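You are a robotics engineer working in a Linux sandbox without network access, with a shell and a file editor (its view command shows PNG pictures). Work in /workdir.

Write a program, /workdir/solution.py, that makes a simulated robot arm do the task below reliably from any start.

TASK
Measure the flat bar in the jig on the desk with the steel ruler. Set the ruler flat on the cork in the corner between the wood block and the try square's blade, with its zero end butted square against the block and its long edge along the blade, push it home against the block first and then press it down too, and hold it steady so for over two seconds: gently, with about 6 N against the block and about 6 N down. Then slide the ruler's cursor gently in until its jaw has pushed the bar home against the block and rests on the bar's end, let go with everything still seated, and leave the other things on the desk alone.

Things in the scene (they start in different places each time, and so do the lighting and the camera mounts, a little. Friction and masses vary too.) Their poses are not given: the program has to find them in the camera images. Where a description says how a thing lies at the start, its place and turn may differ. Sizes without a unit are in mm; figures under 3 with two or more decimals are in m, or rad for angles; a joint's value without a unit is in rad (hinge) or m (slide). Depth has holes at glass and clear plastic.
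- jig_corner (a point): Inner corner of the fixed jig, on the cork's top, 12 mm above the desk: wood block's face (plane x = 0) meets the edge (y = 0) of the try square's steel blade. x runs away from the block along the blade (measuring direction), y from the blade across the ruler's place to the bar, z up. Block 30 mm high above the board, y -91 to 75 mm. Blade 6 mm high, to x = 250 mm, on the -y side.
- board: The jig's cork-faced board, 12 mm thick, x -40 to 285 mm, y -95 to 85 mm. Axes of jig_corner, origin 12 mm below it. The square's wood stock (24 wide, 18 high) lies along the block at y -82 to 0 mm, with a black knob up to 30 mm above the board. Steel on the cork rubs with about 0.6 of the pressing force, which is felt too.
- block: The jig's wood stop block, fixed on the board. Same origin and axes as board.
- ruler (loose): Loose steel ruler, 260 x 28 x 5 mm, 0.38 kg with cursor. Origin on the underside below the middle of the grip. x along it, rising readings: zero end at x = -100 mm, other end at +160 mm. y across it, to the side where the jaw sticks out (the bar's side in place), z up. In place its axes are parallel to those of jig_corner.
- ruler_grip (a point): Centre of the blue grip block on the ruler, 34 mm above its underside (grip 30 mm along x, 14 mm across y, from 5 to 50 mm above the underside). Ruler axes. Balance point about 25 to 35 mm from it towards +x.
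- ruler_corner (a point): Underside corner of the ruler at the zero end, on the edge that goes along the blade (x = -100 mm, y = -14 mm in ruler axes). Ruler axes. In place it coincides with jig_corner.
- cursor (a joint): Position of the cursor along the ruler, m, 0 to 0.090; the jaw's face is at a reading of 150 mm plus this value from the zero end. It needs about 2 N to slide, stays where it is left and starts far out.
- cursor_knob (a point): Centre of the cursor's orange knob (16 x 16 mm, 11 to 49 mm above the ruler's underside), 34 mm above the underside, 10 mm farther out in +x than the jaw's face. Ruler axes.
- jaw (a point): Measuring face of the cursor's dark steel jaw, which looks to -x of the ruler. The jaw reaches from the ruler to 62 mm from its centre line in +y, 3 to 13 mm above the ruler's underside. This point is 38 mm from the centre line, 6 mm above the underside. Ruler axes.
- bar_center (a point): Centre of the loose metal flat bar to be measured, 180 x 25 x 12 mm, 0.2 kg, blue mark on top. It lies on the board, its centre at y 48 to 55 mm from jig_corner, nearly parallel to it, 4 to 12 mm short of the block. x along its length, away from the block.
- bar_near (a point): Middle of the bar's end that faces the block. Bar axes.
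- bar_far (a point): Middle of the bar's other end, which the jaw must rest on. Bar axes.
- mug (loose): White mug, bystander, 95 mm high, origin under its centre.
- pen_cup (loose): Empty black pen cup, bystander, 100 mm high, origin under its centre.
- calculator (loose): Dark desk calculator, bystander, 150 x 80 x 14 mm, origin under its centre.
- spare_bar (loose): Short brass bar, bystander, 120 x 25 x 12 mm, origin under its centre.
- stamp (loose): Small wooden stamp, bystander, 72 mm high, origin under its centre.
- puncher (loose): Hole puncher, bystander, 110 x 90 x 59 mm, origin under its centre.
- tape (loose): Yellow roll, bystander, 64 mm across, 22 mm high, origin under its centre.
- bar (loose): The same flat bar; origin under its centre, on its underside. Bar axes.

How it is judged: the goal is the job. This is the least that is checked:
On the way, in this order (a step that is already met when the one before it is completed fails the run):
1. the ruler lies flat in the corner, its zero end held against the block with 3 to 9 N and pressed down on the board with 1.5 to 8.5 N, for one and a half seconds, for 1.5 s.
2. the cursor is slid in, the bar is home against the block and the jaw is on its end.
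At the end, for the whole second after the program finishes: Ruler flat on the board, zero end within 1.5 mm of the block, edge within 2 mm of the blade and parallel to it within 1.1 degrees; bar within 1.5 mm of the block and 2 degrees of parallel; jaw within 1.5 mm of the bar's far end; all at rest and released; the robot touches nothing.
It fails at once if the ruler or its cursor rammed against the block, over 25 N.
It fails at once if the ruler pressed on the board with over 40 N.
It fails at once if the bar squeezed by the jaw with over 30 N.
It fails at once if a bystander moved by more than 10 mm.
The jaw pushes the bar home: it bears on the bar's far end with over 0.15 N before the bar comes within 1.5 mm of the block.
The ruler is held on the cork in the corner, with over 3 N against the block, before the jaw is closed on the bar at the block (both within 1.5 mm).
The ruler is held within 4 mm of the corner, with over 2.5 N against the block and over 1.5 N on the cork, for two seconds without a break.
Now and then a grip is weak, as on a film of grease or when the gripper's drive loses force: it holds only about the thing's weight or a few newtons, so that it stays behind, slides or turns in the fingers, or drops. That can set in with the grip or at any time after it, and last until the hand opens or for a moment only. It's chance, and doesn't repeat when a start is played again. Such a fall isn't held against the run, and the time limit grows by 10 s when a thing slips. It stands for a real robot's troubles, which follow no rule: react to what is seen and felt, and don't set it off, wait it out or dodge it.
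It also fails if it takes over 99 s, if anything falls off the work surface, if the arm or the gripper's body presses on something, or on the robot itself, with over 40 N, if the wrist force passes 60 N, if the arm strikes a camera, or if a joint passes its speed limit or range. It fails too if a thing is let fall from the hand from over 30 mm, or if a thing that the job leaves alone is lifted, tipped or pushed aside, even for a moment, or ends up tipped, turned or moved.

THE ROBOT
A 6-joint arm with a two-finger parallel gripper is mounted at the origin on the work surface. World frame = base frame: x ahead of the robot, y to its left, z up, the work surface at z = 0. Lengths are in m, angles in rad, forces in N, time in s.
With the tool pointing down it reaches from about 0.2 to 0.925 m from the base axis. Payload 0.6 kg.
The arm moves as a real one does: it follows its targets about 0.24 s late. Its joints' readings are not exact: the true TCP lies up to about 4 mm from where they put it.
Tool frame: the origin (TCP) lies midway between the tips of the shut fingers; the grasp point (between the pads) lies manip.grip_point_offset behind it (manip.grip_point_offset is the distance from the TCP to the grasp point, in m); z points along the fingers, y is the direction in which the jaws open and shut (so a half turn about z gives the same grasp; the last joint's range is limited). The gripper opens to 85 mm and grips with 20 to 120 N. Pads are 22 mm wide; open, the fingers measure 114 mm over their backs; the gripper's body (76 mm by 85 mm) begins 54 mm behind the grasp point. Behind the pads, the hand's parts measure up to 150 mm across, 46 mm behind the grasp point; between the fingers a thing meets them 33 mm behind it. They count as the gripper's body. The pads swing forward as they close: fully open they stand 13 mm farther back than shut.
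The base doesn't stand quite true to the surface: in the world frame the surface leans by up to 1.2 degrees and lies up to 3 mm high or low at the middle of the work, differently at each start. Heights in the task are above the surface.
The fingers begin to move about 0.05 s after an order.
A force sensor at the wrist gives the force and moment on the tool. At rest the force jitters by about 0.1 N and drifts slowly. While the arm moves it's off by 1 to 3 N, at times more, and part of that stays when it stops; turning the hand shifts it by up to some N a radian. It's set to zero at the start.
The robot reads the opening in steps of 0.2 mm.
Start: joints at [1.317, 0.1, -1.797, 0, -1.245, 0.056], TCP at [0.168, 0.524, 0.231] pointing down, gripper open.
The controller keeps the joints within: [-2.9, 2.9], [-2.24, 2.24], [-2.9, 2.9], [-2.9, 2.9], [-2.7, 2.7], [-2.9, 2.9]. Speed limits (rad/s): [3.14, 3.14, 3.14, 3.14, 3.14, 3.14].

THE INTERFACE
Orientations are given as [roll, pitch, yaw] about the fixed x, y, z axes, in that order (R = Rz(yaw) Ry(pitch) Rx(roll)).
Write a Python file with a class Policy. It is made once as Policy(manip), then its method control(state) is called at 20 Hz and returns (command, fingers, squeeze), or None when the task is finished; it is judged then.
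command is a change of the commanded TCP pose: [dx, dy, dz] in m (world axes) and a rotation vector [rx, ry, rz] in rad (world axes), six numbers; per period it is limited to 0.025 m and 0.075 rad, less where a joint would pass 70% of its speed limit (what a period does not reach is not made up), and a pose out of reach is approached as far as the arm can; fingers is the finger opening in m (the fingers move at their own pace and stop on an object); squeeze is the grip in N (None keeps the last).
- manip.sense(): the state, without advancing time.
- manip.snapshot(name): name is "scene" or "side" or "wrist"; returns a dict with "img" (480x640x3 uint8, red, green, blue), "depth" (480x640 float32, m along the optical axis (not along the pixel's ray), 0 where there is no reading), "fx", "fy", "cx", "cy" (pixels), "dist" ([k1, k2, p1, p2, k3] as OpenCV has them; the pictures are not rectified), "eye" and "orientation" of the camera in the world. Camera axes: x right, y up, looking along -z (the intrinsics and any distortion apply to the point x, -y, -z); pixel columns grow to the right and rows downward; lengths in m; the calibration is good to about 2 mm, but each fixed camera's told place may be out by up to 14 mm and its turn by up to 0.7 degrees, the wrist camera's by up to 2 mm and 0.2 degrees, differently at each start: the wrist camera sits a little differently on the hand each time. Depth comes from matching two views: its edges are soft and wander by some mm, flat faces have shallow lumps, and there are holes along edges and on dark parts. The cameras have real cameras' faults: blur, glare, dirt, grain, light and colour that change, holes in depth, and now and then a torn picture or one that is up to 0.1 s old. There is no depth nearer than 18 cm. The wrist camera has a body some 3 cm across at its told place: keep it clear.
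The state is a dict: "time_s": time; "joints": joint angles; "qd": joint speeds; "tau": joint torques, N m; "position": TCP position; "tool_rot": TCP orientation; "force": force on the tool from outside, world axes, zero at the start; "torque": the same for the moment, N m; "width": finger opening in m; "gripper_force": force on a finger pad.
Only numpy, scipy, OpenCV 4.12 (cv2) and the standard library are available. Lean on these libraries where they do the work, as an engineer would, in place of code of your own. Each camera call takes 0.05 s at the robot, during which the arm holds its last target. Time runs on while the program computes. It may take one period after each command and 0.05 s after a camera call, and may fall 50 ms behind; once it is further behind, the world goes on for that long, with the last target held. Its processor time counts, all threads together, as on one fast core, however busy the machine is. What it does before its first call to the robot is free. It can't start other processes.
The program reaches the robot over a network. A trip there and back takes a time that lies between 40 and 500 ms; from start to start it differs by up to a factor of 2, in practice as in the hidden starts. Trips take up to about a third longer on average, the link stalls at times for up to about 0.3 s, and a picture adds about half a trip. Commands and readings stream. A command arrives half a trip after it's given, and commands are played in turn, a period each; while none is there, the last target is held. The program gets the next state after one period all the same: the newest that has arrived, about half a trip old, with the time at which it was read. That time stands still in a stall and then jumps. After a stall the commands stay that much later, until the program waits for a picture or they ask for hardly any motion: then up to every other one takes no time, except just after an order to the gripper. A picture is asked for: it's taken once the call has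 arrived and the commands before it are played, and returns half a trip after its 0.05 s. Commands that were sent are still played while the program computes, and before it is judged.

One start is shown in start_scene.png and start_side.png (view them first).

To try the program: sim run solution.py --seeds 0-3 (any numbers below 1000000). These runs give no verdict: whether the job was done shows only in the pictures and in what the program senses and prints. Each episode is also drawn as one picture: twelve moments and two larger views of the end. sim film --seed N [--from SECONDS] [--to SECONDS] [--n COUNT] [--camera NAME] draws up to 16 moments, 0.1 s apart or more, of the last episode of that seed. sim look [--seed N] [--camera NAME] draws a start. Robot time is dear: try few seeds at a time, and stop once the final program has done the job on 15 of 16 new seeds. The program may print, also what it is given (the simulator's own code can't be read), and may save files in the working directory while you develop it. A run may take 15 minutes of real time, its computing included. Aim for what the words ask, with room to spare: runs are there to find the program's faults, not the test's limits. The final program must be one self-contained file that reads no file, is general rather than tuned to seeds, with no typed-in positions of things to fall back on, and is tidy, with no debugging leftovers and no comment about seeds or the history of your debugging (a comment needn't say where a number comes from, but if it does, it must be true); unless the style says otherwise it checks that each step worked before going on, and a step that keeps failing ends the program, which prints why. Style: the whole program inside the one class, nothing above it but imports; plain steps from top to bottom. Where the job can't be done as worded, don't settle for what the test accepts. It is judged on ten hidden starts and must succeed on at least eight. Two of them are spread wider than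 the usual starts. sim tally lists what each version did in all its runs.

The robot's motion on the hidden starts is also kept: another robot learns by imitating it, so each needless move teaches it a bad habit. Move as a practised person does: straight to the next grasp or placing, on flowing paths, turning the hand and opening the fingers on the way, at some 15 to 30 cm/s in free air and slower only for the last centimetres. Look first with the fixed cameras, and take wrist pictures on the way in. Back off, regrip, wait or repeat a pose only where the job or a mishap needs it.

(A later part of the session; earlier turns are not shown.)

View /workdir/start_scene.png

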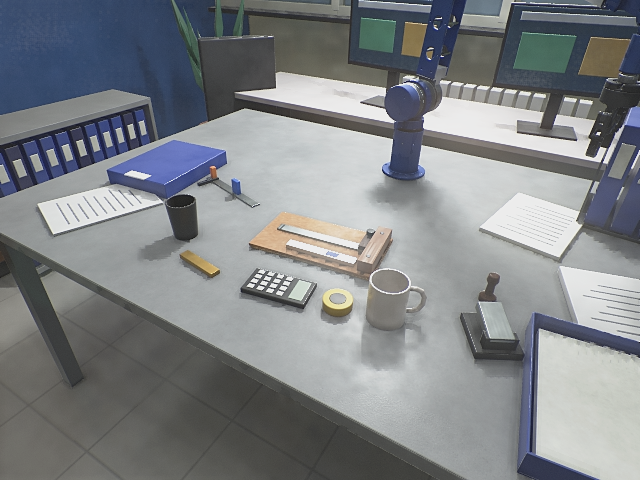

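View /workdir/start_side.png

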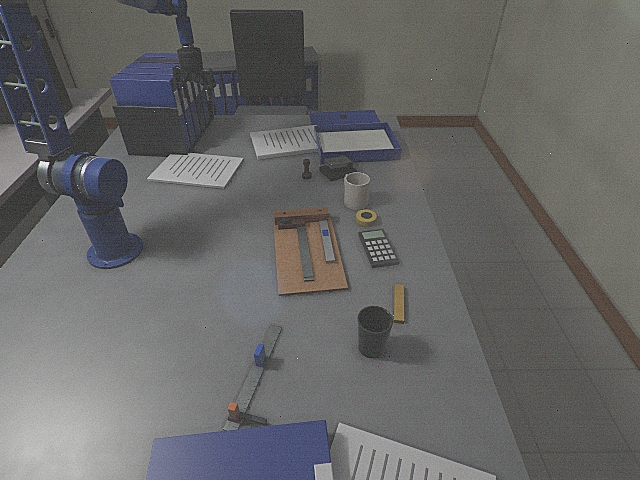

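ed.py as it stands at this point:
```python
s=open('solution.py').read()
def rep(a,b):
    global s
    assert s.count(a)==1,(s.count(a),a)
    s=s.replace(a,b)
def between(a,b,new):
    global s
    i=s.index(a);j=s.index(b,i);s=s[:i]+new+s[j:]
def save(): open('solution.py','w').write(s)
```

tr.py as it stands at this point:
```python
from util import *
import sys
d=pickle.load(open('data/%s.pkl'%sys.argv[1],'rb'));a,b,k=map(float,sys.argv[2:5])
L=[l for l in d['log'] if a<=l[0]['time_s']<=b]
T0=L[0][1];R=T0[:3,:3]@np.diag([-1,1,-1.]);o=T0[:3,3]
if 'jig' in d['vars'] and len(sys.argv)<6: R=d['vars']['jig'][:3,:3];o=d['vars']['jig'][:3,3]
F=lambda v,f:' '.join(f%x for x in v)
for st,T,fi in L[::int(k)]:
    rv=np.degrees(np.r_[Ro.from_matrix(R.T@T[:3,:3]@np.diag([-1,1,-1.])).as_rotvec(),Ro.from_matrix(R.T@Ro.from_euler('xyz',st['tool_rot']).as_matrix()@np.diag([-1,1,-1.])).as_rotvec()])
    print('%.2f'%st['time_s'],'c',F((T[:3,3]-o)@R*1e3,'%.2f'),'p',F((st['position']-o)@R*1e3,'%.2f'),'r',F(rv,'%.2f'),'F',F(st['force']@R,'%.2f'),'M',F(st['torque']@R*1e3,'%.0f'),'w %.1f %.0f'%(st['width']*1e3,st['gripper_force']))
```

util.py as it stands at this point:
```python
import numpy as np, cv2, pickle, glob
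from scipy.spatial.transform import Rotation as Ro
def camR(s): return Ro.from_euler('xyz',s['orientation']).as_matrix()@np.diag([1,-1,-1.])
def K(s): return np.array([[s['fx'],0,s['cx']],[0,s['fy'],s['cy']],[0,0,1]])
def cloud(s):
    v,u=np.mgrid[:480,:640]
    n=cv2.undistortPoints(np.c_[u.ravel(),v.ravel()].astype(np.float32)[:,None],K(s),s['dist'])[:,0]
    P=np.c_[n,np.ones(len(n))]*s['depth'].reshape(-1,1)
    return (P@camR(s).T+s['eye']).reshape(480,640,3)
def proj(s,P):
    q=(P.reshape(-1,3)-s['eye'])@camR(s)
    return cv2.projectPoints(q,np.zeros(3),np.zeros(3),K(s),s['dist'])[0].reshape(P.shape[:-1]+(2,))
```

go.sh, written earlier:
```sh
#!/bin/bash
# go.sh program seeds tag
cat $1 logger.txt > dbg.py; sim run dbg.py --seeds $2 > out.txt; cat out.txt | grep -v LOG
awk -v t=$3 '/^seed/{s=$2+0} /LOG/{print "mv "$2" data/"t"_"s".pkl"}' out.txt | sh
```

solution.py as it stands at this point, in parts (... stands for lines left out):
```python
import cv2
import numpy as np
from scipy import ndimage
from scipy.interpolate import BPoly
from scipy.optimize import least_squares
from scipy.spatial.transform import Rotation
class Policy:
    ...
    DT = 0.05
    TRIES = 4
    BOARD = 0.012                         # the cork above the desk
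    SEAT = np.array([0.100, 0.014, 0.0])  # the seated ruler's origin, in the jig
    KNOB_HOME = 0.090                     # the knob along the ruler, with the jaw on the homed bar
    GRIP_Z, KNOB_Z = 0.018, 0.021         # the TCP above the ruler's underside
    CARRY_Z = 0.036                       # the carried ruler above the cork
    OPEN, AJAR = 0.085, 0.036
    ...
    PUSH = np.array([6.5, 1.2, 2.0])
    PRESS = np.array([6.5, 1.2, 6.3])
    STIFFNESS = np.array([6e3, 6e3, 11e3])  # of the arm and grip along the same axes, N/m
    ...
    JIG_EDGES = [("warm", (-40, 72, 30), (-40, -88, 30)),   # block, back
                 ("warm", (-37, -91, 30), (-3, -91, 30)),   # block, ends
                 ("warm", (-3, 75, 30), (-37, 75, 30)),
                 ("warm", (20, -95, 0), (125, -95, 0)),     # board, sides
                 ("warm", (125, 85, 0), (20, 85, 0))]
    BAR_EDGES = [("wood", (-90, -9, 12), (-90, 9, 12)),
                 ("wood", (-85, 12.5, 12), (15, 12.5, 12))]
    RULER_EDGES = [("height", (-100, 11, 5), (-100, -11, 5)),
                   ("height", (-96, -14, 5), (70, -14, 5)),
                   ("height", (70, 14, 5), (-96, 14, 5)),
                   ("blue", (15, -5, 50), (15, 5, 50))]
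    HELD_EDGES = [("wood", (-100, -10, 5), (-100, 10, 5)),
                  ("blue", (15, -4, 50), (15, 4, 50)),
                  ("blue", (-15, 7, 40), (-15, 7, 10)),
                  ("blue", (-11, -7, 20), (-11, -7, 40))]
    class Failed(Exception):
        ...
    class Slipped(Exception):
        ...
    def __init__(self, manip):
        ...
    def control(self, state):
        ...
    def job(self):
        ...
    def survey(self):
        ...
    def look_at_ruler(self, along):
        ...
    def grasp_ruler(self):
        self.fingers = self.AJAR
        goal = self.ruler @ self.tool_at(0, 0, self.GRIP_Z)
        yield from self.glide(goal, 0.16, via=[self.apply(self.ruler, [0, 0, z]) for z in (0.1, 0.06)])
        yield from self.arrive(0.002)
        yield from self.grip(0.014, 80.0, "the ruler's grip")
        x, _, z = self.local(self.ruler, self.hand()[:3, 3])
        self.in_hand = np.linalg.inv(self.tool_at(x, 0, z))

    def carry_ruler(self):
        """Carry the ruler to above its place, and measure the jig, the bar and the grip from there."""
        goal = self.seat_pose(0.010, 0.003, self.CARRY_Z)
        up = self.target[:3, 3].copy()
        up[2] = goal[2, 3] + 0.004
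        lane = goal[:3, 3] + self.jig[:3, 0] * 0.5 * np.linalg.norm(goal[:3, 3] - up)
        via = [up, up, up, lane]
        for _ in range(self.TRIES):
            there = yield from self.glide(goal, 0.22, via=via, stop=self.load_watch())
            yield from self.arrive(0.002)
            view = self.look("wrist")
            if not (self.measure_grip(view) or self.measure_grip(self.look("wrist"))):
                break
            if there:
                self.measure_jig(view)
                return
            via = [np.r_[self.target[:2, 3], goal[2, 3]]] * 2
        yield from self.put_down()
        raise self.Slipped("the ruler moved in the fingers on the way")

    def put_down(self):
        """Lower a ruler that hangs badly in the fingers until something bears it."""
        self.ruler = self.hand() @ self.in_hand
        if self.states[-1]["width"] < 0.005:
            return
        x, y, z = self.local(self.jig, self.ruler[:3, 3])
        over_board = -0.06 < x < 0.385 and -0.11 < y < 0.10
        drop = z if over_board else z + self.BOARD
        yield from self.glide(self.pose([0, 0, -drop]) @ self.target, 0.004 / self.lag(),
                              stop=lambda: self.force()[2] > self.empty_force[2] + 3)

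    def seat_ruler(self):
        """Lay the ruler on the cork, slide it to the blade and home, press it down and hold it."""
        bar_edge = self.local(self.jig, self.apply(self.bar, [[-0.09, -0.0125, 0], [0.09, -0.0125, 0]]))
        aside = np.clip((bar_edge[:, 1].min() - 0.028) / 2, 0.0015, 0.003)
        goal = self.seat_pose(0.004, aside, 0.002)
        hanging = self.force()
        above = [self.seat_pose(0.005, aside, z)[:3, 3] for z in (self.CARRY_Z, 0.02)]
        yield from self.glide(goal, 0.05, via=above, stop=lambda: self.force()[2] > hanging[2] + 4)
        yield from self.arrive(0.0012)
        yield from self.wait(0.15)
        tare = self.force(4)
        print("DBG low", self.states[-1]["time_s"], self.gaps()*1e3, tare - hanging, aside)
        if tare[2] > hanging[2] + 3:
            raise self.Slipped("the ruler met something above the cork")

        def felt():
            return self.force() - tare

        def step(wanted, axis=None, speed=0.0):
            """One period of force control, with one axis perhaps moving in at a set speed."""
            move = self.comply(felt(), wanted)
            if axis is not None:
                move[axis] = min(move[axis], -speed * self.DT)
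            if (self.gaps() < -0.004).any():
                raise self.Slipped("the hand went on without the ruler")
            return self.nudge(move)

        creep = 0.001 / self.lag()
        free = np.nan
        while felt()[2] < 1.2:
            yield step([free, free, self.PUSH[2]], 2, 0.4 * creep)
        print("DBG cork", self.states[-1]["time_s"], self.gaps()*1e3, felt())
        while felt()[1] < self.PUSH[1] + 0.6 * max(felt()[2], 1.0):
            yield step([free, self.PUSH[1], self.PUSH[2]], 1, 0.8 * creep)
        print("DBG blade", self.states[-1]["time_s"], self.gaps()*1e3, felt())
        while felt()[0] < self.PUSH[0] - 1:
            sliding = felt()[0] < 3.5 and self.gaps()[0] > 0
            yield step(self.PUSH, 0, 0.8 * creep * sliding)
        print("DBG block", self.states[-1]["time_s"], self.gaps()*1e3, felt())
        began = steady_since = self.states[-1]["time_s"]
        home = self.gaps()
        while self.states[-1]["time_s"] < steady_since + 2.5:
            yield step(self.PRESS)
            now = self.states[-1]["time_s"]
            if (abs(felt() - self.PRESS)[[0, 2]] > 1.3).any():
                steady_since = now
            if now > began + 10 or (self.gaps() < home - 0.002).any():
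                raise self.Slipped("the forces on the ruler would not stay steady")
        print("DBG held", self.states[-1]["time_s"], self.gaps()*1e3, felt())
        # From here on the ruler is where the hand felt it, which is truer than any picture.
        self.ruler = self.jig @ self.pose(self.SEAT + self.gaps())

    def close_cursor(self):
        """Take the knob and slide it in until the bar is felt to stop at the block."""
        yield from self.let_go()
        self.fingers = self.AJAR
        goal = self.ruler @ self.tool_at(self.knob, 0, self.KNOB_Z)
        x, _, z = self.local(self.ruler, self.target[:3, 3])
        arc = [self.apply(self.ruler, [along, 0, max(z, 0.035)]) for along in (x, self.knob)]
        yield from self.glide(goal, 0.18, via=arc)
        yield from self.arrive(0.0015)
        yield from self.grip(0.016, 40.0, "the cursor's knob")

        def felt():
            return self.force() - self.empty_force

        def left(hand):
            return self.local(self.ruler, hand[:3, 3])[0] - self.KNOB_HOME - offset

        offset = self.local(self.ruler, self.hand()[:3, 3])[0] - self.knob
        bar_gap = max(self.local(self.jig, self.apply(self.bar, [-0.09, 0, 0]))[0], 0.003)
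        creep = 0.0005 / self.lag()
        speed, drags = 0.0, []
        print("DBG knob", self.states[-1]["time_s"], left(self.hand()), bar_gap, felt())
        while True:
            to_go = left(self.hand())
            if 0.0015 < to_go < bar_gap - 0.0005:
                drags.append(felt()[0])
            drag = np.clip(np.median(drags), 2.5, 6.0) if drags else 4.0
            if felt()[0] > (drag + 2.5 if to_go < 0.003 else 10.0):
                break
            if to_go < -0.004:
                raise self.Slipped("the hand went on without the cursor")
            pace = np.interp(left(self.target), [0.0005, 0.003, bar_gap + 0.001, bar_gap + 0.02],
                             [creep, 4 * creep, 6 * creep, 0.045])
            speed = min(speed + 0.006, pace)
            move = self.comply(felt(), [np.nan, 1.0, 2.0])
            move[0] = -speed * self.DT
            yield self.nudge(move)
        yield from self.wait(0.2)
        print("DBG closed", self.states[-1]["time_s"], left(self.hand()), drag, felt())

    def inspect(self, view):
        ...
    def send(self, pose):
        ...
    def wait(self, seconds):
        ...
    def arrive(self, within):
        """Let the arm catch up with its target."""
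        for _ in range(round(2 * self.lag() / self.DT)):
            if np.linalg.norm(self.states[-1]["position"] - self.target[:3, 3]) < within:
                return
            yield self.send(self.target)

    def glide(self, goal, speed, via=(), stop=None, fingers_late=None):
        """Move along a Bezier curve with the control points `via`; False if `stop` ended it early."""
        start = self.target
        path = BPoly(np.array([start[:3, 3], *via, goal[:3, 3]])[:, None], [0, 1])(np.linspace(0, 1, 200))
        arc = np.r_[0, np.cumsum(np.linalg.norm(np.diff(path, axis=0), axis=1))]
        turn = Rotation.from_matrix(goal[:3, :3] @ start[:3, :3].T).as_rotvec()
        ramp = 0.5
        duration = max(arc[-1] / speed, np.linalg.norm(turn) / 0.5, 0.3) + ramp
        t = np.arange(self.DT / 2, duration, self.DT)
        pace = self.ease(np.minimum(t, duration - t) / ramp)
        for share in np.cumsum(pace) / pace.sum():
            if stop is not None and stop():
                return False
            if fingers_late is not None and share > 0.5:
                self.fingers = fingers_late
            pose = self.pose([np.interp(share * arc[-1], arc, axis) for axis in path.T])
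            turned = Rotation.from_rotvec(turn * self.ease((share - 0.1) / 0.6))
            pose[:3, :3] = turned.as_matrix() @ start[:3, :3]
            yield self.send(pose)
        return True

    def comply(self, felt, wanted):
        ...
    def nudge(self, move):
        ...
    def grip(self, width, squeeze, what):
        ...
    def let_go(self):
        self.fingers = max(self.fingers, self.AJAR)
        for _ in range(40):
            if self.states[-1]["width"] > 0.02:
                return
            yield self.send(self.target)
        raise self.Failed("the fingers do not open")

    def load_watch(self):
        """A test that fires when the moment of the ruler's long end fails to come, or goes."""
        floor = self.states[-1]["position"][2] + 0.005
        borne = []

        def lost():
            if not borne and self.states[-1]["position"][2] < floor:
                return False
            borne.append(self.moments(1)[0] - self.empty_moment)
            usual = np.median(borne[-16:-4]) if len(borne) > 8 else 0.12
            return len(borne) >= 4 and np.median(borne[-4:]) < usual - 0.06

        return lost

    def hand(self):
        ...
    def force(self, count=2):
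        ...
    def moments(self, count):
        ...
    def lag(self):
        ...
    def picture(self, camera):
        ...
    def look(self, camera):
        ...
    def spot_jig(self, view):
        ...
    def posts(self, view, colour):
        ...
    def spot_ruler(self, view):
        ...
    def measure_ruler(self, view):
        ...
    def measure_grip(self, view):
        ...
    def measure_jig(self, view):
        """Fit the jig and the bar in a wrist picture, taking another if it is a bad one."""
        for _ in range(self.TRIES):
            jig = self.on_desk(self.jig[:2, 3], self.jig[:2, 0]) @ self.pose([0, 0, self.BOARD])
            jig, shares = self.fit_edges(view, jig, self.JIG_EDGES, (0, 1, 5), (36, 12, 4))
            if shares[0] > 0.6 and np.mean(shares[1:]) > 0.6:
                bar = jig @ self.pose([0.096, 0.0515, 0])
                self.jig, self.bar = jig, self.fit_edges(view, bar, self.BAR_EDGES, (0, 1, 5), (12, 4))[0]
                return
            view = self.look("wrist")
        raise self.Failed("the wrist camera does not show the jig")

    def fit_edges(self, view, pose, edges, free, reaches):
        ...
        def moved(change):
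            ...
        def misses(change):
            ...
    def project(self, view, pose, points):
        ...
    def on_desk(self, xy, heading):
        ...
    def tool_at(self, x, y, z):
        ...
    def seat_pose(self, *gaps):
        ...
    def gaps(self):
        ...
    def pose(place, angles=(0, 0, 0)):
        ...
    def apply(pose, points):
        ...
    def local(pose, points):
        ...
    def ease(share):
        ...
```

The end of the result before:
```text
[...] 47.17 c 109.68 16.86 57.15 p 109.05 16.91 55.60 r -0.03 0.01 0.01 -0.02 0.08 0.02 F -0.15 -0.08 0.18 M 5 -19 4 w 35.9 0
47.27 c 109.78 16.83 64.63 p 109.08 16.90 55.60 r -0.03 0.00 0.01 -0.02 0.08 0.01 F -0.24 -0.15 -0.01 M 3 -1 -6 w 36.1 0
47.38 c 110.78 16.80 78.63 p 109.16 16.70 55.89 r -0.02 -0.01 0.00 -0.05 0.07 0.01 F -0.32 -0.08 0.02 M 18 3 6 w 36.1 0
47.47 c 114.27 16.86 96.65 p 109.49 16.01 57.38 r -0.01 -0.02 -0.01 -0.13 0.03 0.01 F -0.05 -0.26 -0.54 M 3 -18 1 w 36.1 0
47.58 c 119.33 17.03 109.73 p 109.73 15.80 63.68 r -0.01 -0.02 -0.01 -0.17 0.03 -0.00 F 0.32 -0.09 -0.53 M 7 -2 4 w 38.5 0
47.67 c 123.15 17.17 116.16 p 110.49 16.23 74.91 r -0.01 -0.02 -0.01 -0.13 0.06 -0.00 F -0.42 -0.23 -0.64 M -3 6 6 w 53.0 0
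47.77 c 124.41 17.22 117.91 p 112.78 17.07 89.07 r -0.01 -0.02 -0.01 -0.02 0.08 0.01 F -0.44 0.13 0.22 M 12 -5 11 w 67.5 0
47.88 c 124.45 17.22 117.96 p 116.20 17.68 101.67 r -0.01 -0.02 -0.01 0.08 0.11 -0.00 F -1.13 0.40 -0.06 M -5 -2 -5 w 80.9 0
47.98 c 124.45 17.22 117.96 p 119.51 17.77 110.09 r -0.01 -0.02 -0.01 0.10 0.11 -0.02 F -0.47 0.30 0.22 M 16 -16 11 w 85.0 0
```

```bash
cd /workdir; python3 - <<'E'
from ed import *
between('    JIG_EDGES','    BAR_EDGES','''    JIG_EDGES = [("warm", (-35, 72, 30), (-35, -88, 30)),   # block, back
                 ("warm", (24, -20, 18), (24, -8, 18)),     # stock, above the blade
                 ("warm", (-32, -91, 30), (-3, -91, 30)),   # block, ends
                 ("warm", (-3, 75, 30), (-32, 75, 30)),
                 ("warm", (20, -95, 0), (125, -95, 0)),     # board, sides
                 ("warm", (125, 85, 0), (20, 85, 0))]
''')
rep("if shares[0] > 0.6 and np.mean(shares[1:]) > 0.6:","if max(shares[:2]) > 0.6 and np.mean(shares[2:]) > 0.6:")
between('    def carry_ruler','    def put_down','''    def carry_ruler(self):
        """Carry the ruler to above its place, and measure the grip, the jig and the bar from there."""
        goal = self.seat_pose(0.008, 0.003, self.CARRY_Z)
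        for _ in range(self.TRIES):
            up = np.r_[self.target[:2, 3], goal[2, 3] + 0.008]
            lane = goal[:3, 3] + self.jig[:3, 0] * 0.5 * np.linalg.norm((goal[:3, 3] - up)[:2])
            there = yield from self.glide(goal, 0.2, via=[up, lane], stop=self.load_watch())
            if self.fingers_empty():
                break
            yield from self.arrive(0.002)
            view = self.look("wrist")
            if not (self.measure_grip(view) or self.measure_grip(self.look("wrist"))):
                break
            if there:
                self.measure_jig(view)
                return
        yield from self.put_down()
        raise self.Slipped("the ruler moved in the fingers on the way")

''')
rep('''        if self.states[-1]["width"] < 0.005:
            return
''','''        if self.fingers_empty():
            return
''')
between('    def seat_ruler','    def close_cursor','''    def seat_ruler(self):
        """Lower the ruler between blade and bar into the corner, then push it home and hold it."""
        bar_edge = self.local(self.jig, self.apply(self.bar, [[-0.09, -0.0125, 0], [0.09, -0.0125, 0]]))
        aside = np.clip((bar_edge[:, 1].min() - 0.028) / 2, 0.0018, 0.003)
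        yield from self.wait(0.1)
        hanging = self.force()
        stray = self.states[-1]["position"] - self.target[:3, 3]
        goal = self.pose(-np.clip(stray, -0.001, 0.001)) @ self.seat_pose(0.0015, 0.0007, 0.0006)
        via = [self.seat_pose(0.004, aside, z)[:3, 3] for z in (self.CARRY_Z, 0.001, 0.001)]
        self.ruler = self.jig @ self.pose(self.SEAT)
        down = yield from self.glide(goal, 0.05, via=via, braking=1.3,
                                     stop=lambda: self.force(3)[2] > hanging[2] + 4)
        if not down:
            yield from self.put_down()
            raise self.Slipped("the ruler met something above the cork")
        yield from self.wait(self.lag())
        tare = hanging + np.clip(self.force(4) - hanging, -0.7, 0.7)
        print("DBG low", self.states[-1]["time_s"], self.gaps()*1e3, self.force(4) - hanging, aside, hanging - self.empty_force)
        try:
            yield from self.push_and_hold(tare)
        except self.Slipped as why:
            print("Gripping afresh:", why)
            lying = self.jig @ self.pose(self.SEAT + np.maximum(self.gaps(), 0) * [1, 1, 0])
            yield from self.let_go()
            yield from self.grip_ruler(lying)
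            yield from self.push_and_hold(tare)
        self.ruler = self.jig @ self.pose(self.SEAT + self.gaps())

    def push_and_hold(self, tare):
        """Feel for the cork and the blade, push home against the block, press down too, and hold."""
        creep = 0.00025 / self.lag()
        began = self.states[-1]["time_s"]

        def felt():
            return self.force() - tare

        def step(wanted, inward=(0, 0, 0)):
            """One period of force control, on top of a set speed into the corner."""
            if (self.gaps() < -0.003).any() or self.pads_slack(10):
                raise self.Slipped("the ruler gives in the fingers")
            if self.states[-1]["time_s"] > began + 45 * self.lag():
                raise self.Slipped("the forces on the ruler do not settle")
            return self.nudge(self.comply(felt(), wanted) - np.multiply(inward, creep * self.DT))

        while felt()[2] < 0.9:
            yield step([np.nan, self.PUSH[1], self.PUSH[2]], inward=[0, 0, 0.7])
        print("DBG cork", self.states[-1]["time_s"], self.gaps()*1e3, felt())
        while felt()[1] < 0.8 + 0.6 * max(felt()[2], 0):
            yield step([np.nan, np.nan, self.PUSH[2]], inward=[0, 1, 0])
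        print("DBG blade", self.states[-1]["time_s"], self.gaps()*1e3, felt())
        while felt()[0] < 4.3 + 0.6 * max(felt()[2], 1.5):
            yield step(self.PUSH)
        print("DBG block", self.states[-1]["time_s"], self.gaps()*1e3, felt())
        steady_since = self.states[-1]["time_s"]
        while self.states[-1]["time_s"] < steady_since + 2.5:
            yield step(self.PRESS)
            if (abs(felt() - self.PRESS)[[0, 2]] > 1.3).any():
                steady_since = self.states[-1]["time_s"]
        print("DBG held", self.states[-1]["time_s"], self.gaps()*1e3, felt())

''')
rep('''        yield from self.grip(0.014, 80.0, "the ruler's grip")
        x, _, z = self.local(self.ruler, self.hand()[:3, 3])
''','''        yield from self.grip_ruler(self.ruler)

    def grip_ruler(self, ruler):
        yield from self.grip(0.014, 80.0, "the ruler's grip")
        x, _, z = self.local(ruler, self.hand()[:3, 3])
''')
between('    def load_watch','    def hand(','''    def fingers_empty(self):
        return self.states[-1]["width"] < 0.008

    def pads_slack(self, count):
        """Whether the pads have lacked their force in each of the latest readings."""
        return max(state["gripper_force"] for state in self.states[-count:]) < 0.75 * self.squeeze

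    def load_watch(self):
        """A test that fires when the pads go slack or do not bear the moment of the ruler's long end."""
        lifted = self.states[-1]["position"][2] + 0.005
        borne = []

        def lost():
            if borne or self.gaps()[2] > 0.025 or self.states[-1]["position"][2] > lifted:
                borne.append(self.moments(1)[0] - self.empty_moment)
            return self.pads_slack(2) or (len(borne) >= 6 and np.median(borne[-6:]) < 0.04)

        return lost

''')
rep("stop=None, fingers_late=None):","stop=None, braking=0.5, fingers_late=None):")
between("        ramp = 0.5\n","        for share in",'''        starting = 0.5
        duration = max(arc[-1] / speed, np.linalg.norm(turn) / 0.5, 0.4) + (starting + braking) / 2
        t = np.arange(self.DT / 2, duration, self.DT)
        pace = self.ease(t / starting) * self.ease((duration - t) / braking)
''')
save()
E
sed -i 's/^_P = Policy/np.set_printoptions(precision=2,suppress=True)\n_P = Policy/' logger.txt
./go.sh solution.py 2-3 b | grep -v "DBG fit"
```

```text
seed 2: ran (52.58 s, 0.53 s of it while the program computed)
  peaks (forces smoothed over 0.04 s; joint_speed as a share of its limit): {'wrist_N': 8.46, 'joint_speed': 0.26}
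  printed:
    DBG face 0.0007565815953346323 -0.0031521795236576803 0.0006805058956042054 1844
    DBG knob seen 0.1268806428274334 0.12928086450015858 115
    DBG grip [ 0.92  0.43 -1.25] -0.0756409527656425 268
    DBG low 11.8667 [0.84 0.68 0.69] [-0.14  0.14  0.12] 0.003 [ 0.07 -0.1  -3.73]
    DBG cork 13.1667 [ 0.75  0.48 -0.01] [-0.1   0.08  0.98]
    DBG blade 14.9167 [ 0.6  -0.55 -0.03] [-0.88  3.63  3.68]
    DBG block 21.5167 [ 0.62 -0.58  0.03] [6.08 1.72 2.94]
    DBG held 25.7167 [ 0.61 -0.57  0.  ] [6.58 0.85 5.13]
    DBG knob 28.3583 0.03928086450015858 0.010160654506003638 [-0.23  1.81  0.8 ]
    DBG closed 32.0167 0.001274975498052472 3.1978965852687127 [6.36 1.39 5.14]
    DBG face 0.000913178471059466 -0.002006492070999357 0.0004543051707153674 1928
    DBG knob seen 0.08961241712756446 0.09101627138033858 99
    DBG inspect [  0.02   0.3   -0.1  250.02  -0.47  -0.1 ] 1.760646036453203 91.01627138033858
    DBG knob 36.05 0.0010162713803385792 0.003 [ 0.02 -0.37  4.31]
    DBG closed 37.85 0.0006585847786363536 4.0 [6.79 0.72 4.59]
    DBG face 0.0004538659297467186 0.005850854959210582 0.0003015083406161552 1912
    DBG knob seen 0.08940302524697182 0.09117530087662773 94
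    DBG inspect [ -0.26   1.1   -0.1  249.73  -0.37  -0.1 ] 1.6972233328934696 91.17530087662773
    DBG knob 41.8167 0.0011753008766277329 0.003 [ 0.09 -1.06  4.8 ]
    DBG closed 43.775 0.0007611769343700281 4.0 [7.01 1.43 3.33]
    DBG face 0.0004265436938024347 0.0015277174765013135 0.0003863586676766677 1919
    DBG knob seen 0.08890739834842559 0.09071271700989317 94
    DBG inspect [  0.03   0.83  -0.04 250.03  -0.3   -0.04] 1.6931836642781433 90.71271700989317
    DBG knob 47.9583 0.0007127170098931712 0.003 [-0.21 -0.39  4.09]
    DBG closed 49.55 0.000355930256565995 4.0 [7.02 0.93 3.96]
    DBG face 0.0001337236264900773 0.0014911495014632594 0.0004138366136001058 1934
    DBG knob seen 0.08896359073516401 0.09103782012317885 96
    DBG inspect [  0.     1.7   -0.11 250.     0.08  -0.11] 1.752347196553875 91.03782012317885
    Stopped: the jaw would not close on the bar
seed 3: ran (34.63 s, 0.35 s of it while the program computed)
  peaks (forces smoothed over 0.04 s; joint_speed as a share of its limit): {'wrist_N': 7.87, 'joint_speed': 0.36}
  printed:
    DBG face -0.00023028762511097286 -0.0037568117191366774 0.0006042879672178522 2113
    DBG knob seen 0.13643753056555555 0.13936058012663244 111
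    DBG grip [ 0.97  0.26 -0.9 ] -0.15911535457761514 241
    DBG low 11.9083 [1.1  0.79 0.77] [-0.06  0.03 -0.18] 0.003 [ 0.15  0.09 -3.74]
    DBG cork 13.3083 [ 1.    0.52 -0.02] [-0.21 -0.09  0.9 ]
    DBG blade 14.8667 [ 0.84 -0.18 -0.06] [-0.03  2.87  2.86]
    DBG block 21.6583 [ 0.4  -0.21  0.03] [6.14 1.96 3.05]
    DBG held 25.25 [ 0.39 -0.2   0.  ] [6.74 1.07 5.76]
    DBG knob 27.9583 0.04936058012663244 0.010636605646296263 [-0.17  1.74  0.82]
    DBG closed 31.5583 0.0013970868231748257 2.8098374969556046 [7.08 0.51 2.66]
    DBG face 0.00046439402561064465 -0.007814295128338377 0.00026647107588971764 1918
    DBG knob seen 0.08897405262871715 0.09115253724482747 95
    DBG inspect [  0.01   0.08  -0.07 250.01   0.16  -0.07] 1.415591006457304 91.15253724482747
    Done: the ruler is seated and its jaw rests on the bar.
seed 2 drawn, picture: /workdir/pics/film_17_2.png
seed 3 drawn, picture: /workdir/pics/film_17_3.png
2 run
```

```bash
cd /workdir; python3 tr.py b_2 11 33 4 | sed 's/ r .* F/ F/'; python3 -c "
from util import *
rows=[]
for k,i in ((2,4),(2,-1),(3,-1)):
    d=pickle.load(open('data/b_%d.pkl'%k,'rb'));p=d['pics'];print([q['name'] for q in p])
    rows.append(cv2.resize(p[i]['img'][70:330,290:420,::-1],None,fx=5,fy=5,interpolation=cv2.INTER_CUBIC))
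cv2.imwrite('m.png',np.hstack(rows))"
```

View /workdir/m.png

```text
11.02 c 101.31 14.96 19.90 p 102.19 16.31 30.30 F 0.14 -0.10 -3.60 M 4 130 -4 w 12.8 81
11.22 c 100.37 14.04 19.00 p 101.48 15.74 24.60 F -0.09 -0.04 -3.52 M 14 122 2 w 12.8 81
11.42 c 100.15 13.83 18.88 p 100.52 14.86 21.43 F -0.05 0.21 -3.60 M -0 126 -0 w 12.8 81
11.62 c 100.15 13.83 18.88 p 99.79 14.21 20.32 F -0.03 0.09 -3.85 M 8 126 -11 w 12.8 81
11.82 c 100.15 13.83 18.88 p 99.54 13.97 20.00 F 0.18 0.16 -3.62 M -11 122 -4 w 12.8 81
12.02 c 100.15 13.79 18.74 p 99.52 13.92 19.89 F 0.11 0.10 -3.70 M 9 134 3 w 12.8 81
12.22 c 100.15 13.74 18.59 p 99.51 13.87 19.79 F 0.11 0.23 -3.52 M 5 123 12 w 12.8 81
12.42 c 100.15 13.69 18.44 p 99.48 13.82 19.67 F 0.06 0.20 -3.65 M -1 131 -9 w 12.8 81
12.62 c 100.15 13.65 18.30 p 99.49 13.76 19.51 F 0.02 0.26 -3.51 M 3 104 1 w 12.8 81
12.82 c 100.15 13.60 18.16 p 99.49 13.77 19.43 F 0.14 0.11 -3.31 M 17 85 0 w 12.8 81
13.03 c 100.15 13.55 18.02 p 99.45 13.75 19.32 F 0.07 0.21 -2.84 M 9 42 1 w 12.8 81
13.22 c 100.15 13.45 17.95 p 99.42 13.74 19.23 F 0.07 0.18 -2.34 M 8 -6 13 w 12.8 81
13.43 c 100.15 13.31 17.94 p 99.43 13.76 19.25 F 0.17 -0.02 -1.07 M -49 -6 6 w 12.8 81
13.62 c 100.15 13.16 17.97 p 99.41 13.77 19.25 F 0.53 -0.06 0.80 M -82 -78 22 w 12.8 81
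13.82 c 100.15 13.01 18.05 p 99.43 13.75 19.22 F 0.99 -0.01 3.13 M -84 -154 38 w 12.8 81
14.02 c 100.15 12.87 18.17 p 99.41 13.74 19.21 F 1.36 0.25 4.66 M -46 -218 44 w 12.8 82
14.22 c 100.15 12.72 18.30 p 99.40 13.73 19.23 F 1.15 1.64 3.76 M 231 -229 51 w 12.8 82
14.42 c 100.15 12.57 18.40 p 99.36 13.53 19.22 F 0.63 2.50 2.99 M 402 -143 52 w 12.8 82
14.62 c 100.15 12.43 18.49 p 99.29 13.00 19.22 F -0.02 2.18 2.64 M 400 -39 41 w 12.8 81
14.82 c 100.15 12.28 18.57 p 99.30 12.74 19.24 F -0.39 3.31 0.90 M 611 70 41 w 12.8 81
15.03 c 99.97 12.32 18.60 p 99.31 12.71 19.25 F -1.42 4.44 -1.21 M 868 233 42 w 12.8 81
15.22 c 99.74 12.47 18.60 p 99.28 12.67 19.27 F -1.24 5.41 -2.23 M 1073 217 62 w 12.8 81
15.42 c 99.51 12.62 18.59 p 99.30 12.68 19.26 F -0.86 5.45 -2.18 M 1093 147 72 w 12.8 81
15.62 c 99.27 12.78 18.58 p 99.31 12.66 19.25 F -0.60 5.52 -2.00 M 1111 67 76 w 12.8 81
15.82 c 99.04 12.95 18.57 p 99.30 12.68 19.28 F -0.21 5.72 -1.93 M 1131 12 91 w 12.8 81
16.02 c 98.80 13.12 18.55 p 99.29 12.68 19.29 F 0.41 5.58 -3.29 M 1137 -55 100 w 12.8 80
16.22 c 98.57 13.28 18.52 p 99.29 12.68 19.27 F 0.84 5.28 -2.79 M 1074 -118 116 w 12.8 80
16.41 c 98.36 13.42 18.50 p 99.28 12.68 19.26 F 1.34 4.89 -2.25 M 972 -187 117 w 12.8 80
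16.62 c 98.20 13.55 18.49 p 99.23 12.70 19.23 F 3.54 3.55 -1.22 M 754 -509 109 w 12.8 81
16.79 c 98.09 13.62 18.51 p 99.23 12.72 19.23 F 4.11 3.21 -0.35 M 654 -578 109 w 12.8 81
17.02 c 98.03 13.67 18.54 p 99.22 12.73 19.23 F 4.45 2.83 0.12 M 608 -613 119 w 12.8 81
17.22 c 97.95 13.73 18.58 p 99.24 12.73 19.23 F 4.66 2.58 0.27 M 575 -657 136 w 12.8 81
17.43 c 97.88 13.77 18.62 p 99.22 12.75 19.24 F 4.92 2.34 0.26 M 542 -664 135 w 12.8 81
17.62 c 97.81 13.81 18.66 p 99.24 12.74 19.23 F 5.03 2.33 0.30 M 534 -688 117 w 12.8 81
17.82 c 97.76 13.85 18.69 p 99.23 12.75 19.25 F 4.99 2.35 0.10 M 529 -715 149 w 12.8 81
18.02 c 97.70 13.90 18.73 p 99.24 12.75 19.24 F 5.20 2.32 0.17 M 520 -719 132 w 12.8 81
18.22 c 97.65 13.93 18.77 p 99.25 12.75 19.23 F 5.24 2.26 0.15 M 519 -741 137 w 12.8 81
18.42 c 97.60 13.97 18.81 p 99.23 12.74 19.24 F 5.62 2.22 0.05 M 510 -747 132 w 12.8 81
18.62 c 97.56 14.01 18.84 p 99.23 12.77 19.26 F 5.60 2.16 -0.01 M 494 -749 140 w 12.8 81
18.82 c 97.52 14.04 18.88 p 99.24 12.76 19.26 F 5.56 2.29 -0.08 M 491 -762 143 w 12.8 81
18.97 c 97.48 14.07 18.91 p 99.22 12.76 19.25 F 5.48 2.22 -0.12 M 495 -777 143 w 12.8 81
19.22 c 97.46 14.09 18.93 p 99.23 12.76 19.26 F 5.71 2.16 -0.28 M 493 -791 144 w 12.8 81
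19.42 c 97.43 14.12 18.96 p 99.25 12.77 19.25 F 5.70 2.12 -0.26 M 483 -782 144 w 12.8 81
19.62 c 97.40 14.15 18.99 p 99.23 12.77 19.26 F 5.85 2.02 -0.36 M 477 -791 142 w 12.8 81
19.82 c 97.37 14.18 19.02 p 99.23 12.76 19.26 F 5.84 2.10 -0.32 M 477 -807 150 w 12.8 81
20.02 c 97.34 14.21 19.05 p 99.22 12.77 19.27 F 5.83 1.97 -0.41 M 465 -803 150 w 12.8 81
20.22 c 97.31 14.24 19.07 p 99.22 12.76 19.26 F 5.96 1.94 -0.29 M 469 -820 160 w 12.8 81
20.42 c 97.28 14.26 19.10 p 99.24 12.77 19.27 F 5.98 1.99 -0.45 M 457 -806 155 w 12.8 81
20.62 c 97.26 14.29 19.12 p 99.22 12.78 19.27 F 6.02 2.04 -0.55 M 469 -829 158 w 12.8 81
20.82 c 97.24 14.32 19.15 p 99.22 12.77 19.27 F 5.97 1.83 -0.43 M 453 -820 144 w 12.8 81
21.02 c 97.22 14.34 19.17 p 99.23 12.77 19.27 F 6.01 2.01 -0.50 M 444 -835 156 w 12.8 81
21.23 c 97.20 14.36 19.19 p 99.22 12.77 19.27 F 6.19 1.89 -0.57 M 439 -846 159 w 12.8 81
21.43 c 97.18 14.39 19.22 p 99.22 12.77 19.28 F 6.04 1.89 -0.62 M 441 -840 144 w 12.8 81
21.62 c 97.17 14.41 19.17 p 99.23 12.77 19.28 F 6.05 1.95 -0.73 M 437 -841 152 w 12.8 81
21.82 c 97.15 14.43 19.10 p 99.23 12.77 19.29 F 6.23 1.94 -0.57 M 426 -849 149 w 12.8 81
22.02 c 97.14 14.44 19.03 p 99.23 12.78 19.30 F 6.43 1.75 -0.29 M 404 -877 163 w 12.8 81
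22.22 c 97.13 14.46 18.97 p 99.23 12.77 19.28 F 6.35 1.68 0.14 M 355 -907 161 w 12.8 81
22.42 c 97.13 14.46 18.93 p 99.24 12.78 19.27 F 6.47 1.46 0.52 M 326 -913 159 w 12.8 81
22.62 c 97.13 14.46 18.88 p 99.23 12.78 19.28 F 6.48 1.21 0.78 M 270 -898 150 w 12.8 81
22.82 c 97.12 14.45 18.85 p 99.24 12.79 19.28 F 6.53 1.11 1.23 M 258 -898 134 w 12.8 81
23.02 c 97.12 14.44 18.82 p 99.24 12.78 19.27 F 6.46 1.03 1.36 M 244 -918 145 w 12.8 81
23.22 c 97.12 14.42 18.79 p 99.23 12.79 19.28 F 6.48 0.97 1.42 M 231 -915 127 w 12.8 81
23.42 c 97.12 14.41 18.76 p 99.22 12.79 19.27 F 6.59 0.91 1.35 M 232 -907 145 w 12.8 81
23.62 c 97.13 14.39 18.74 p 99.23 12.77 19.27 F 6.65 1.00 1.44 M 223 -907 144 w 12.8 81
23.82 c 97.13 14.37 18.71 p 99.23 12.80 19.28 F 6.67 0.98 1.46 M 231 -917 149 w 12.8 81
24.02 c 97.13 14.36 18.68 p 99.25 12.79 19.27 F 6.63 0.97 1.49 M 240 -915 147 w 12.8 81
24.23 c 97.14 14.34 18.66 p 99.23 12.80 19.28 F 6.68 0.94 1.50 M 236 -906 149 w 12.8 81
24.42 c 97.14 14.33 18.63 p 99.22 12.79 19.27 F 6.70 0.96 1.52 M 245 -917 149 w 12.8 81
24.62 c 97.14 14.31 18.61 p 99.22 12.81 19.29 F 6.58 1.00 1.60 M 235 -916 150 w 12.8 81
24.82 c 97.15 14.30 18.58 p 99.24 12.79 19.27 F 6.65 0.94 1.57 M 226 -915 154 w 12.8 81
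25.02 c 97.15 14.28 18.56 p 99.22 12.80 19.28 F 6.60 0.92 1.55 M 240 -913 163 w 12.8 81
25.22 c 97.15 14.27 18.54 p 99.23 12.80 19.28 F 6.56 0.97 1.48 M 238 -917 155 w 12.8 81
25.42 c 97.16 14.25 18.52 p 99.22 12.80 19.28 F 6.73 0.94 1.42 M 237 -908 147 w 12.8 81
25.62 c 97.16 14.23 18.49 p 99.24 12.81 19.27 F 6.62 0.89 1.42 M 229 -915 164 w 12.8 81
25.81 c 97.16 14.23 18.48 p 99.24 12.78 19.26 F 6.62 0.90 1.44 M 242 -916 147 w 12.8 81
26.02 c 97.21 14.19 19.03 p 96.82 12.63 19.07 F 0.05 0.05 0.29 M -11 -20 6 w 32.4 0
26.23 c 107.62 13.75 25.52 p 95.70 13.22 19.29 F 0.13 -0.05 0.11 M 4 -17 -0 w 36.1 0
26.43 c 138.91 13.37 30.14 p 96.84 13.51 20.99 F -0.44 0.05 -0.13 M 14 8 -12 w 36.1 0
26.62 c 174.88 13.16 31.06 p 111.46 13.69 26.56 F -0.60 0.55 -0.11 M -2 7 1 w 36.1 0
26.82 c 209.57 13.05 28.70 p 141.71 13.66 30.60 F 0.14 -0.13 0.69 M 6 -10 7 w 36.1 0
27.02 c 228.73 13.01 23.19 p 176.60 13.87 31.34 F -0.39 -0.37 -0.68 M 11 -18 -10 w 36.1 0
27.22 c 230.00 13.01 20.91 p 207.91 13.70 28.68 F 0.19 0.48 -0.82 M 6 -29 5 w 36.1 0
27.42 c 230.00 13.01 20.91 p 223.97 13.33 24.52 F 0.31 -0.52 -0.19 M 4 -29 -3 w 36.1 0
27.62 c 230.00 13.01 20.91 p 227.82 13.34 22.98 F 0.18 0.09 -0.08 M -3 -23 7 w 36.1 0
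27.82 c 230.00 13.01 20.91 p 228.61 13.13 22.23 F -0.04 0.15 0.02 M 4 -15 8 w 36.1 0
28.02 c 230.00 13.01 20.91 p 229.03 13.07 21.95 F -0.14 0.04 0.04 M -0 -23 9 w 36.1 0
28.22 c 230.00 13.01 20.91 p 229.21 13.51 22.01 F 2.16 7.68 2.46 M 1472 -320 -20 w 16.6 4
28.36 c 229.10 13.03 20.89 p 229.23 13.95 22.17 F -0.42 1.87 0.98 M 357 81 -18 w 15.3 43
28.62 c 223.70 13.09 20.86 p 229.22 13.89 22.17 F -0.74 3.14 0.17 M 587 123 -32 w 15.3 43
28.82 c 215.21 13.22 20.83 p 228.53 13.86 22.18 F 2.12 4.91 1.53 M 926 -395 -7 w 15.3 43
29.02 c 209.03 13.37 20.83 p 222.94 13.82 22.15 F 2.18 4.51 1.69 M 874 -392 15 w 15.3 43
29.22 c 204.89 13.51 20.83 p 215.01 13.73 22.09 F 2.45 4.62 3.12 M 863 -388 -24 w 15.3 43
29.43 c 202.12 13.65 20.85 p 208.47 13.68 22.05 F 2.11 4.61 3.71 M 822 -372 -40 w 15.3 43
29.62 c 200.23 13.78 20.90 p 204.30 13.65 22.02 F 2.44 4.01 4.68 M 725 -359 -43 w 15.3 44
29.82 c 198.58 13.88 20.96 p 201.53 13.65 22.01 F 2.07 3.42 5.05 M 647 -360 -31 w 15.3 44
30.02 c 197.04 13.97 21.03 p 199.67 13.64 21.99 F 3.31 3.25 5.41 M 628 -521 -42 w 15.3 44
30.22 c 195.61 14.05 21.10 p 198.20 13.62 21.98 F 2.80 3.03 5.36 M 595 -511 -36 w 15.3 44
30.42 c 194.29 14.14 21.17 p 196.69 13.63 21.99 F 2.89 3.15 5.16 M 585 -502 -23 w 15.3 44
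30.62 c 193.05 14.22 21.23 p 195.24 13.60 21.96 F 2.97 2.97 5.02 M 584 -509 -30 w 15.3 44
30.63 c 192.48 14.25 21.26 p 195.19 13.58 21.96 F 3.07 2.74 5.03 M 574 -509 -22 w 15.3 44
31.02 c 191.79 14.30 21.31 p 193.22 13.59 21.96 F 3.08 2.84 4.97 M 514 -522 -26 w 15.3 44
31.22 c 191.12 14.36 21.37 p 192.56 13.59 21.95 F 3.03 2.39 4.97 M 445 -514 -22 w 15.3 44
31.42 c 190.66 14.41 21.43 p 191.75 13.60 21.96 F 3.07 1.81 5.06 M 326 -513 -31 w 15.3 44
31.62 c 190.33 14.44 21.49 p 191.32 13.59 21.96 F 4.84 1.48 5.33 M 287 -845 -49 w 15.3 44
31.82 c 190.11 14.45 21.54 p 191.26 13.60 21.98 F 5.68 1.58 5.37 M 284 -1002 -79 w 15.3 44
32.02 c 190.11 14.45 21.54 p 191.22 13.59 21.97 F 6.27 1.34 5.33 M 281 -1098 -67 w 15.3 44
32.22 c 190.11 14.45 21.54 p 190.66 13.17 21.61 F 0.10 -0.14 0.05 M -7 -33 5 w 19.9 0
32.42 c 189.90 14.46 28.26 p 188.74 12.64 21.14 F 0.01 0.14 0.09 M 12 -18 8 w 36.1 0
32.62 c 185.19 14.37 64.02 p 188.33 13.21 21.92 F 0.29 -0.01 -0.30 M 17 -21 -8 w 36.1 0
32.82 c 163.04 13.67 106.37 p 188.20 13.44 32.47 F -0.20 -0.21 -0.66 M 8 -17 -7 w 36.1 0
['side', 'wrist', 'wrist', 'wrist', 'wrist', 'wrist', 'wrist', 'wrist']
['side', 'wrist', 'wrist', 'wrist', 'wrist', 'wrist', 'wrist', 'wrist']
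['side', 'wrist', 'wrist', 'wrist', 'wrist']
```

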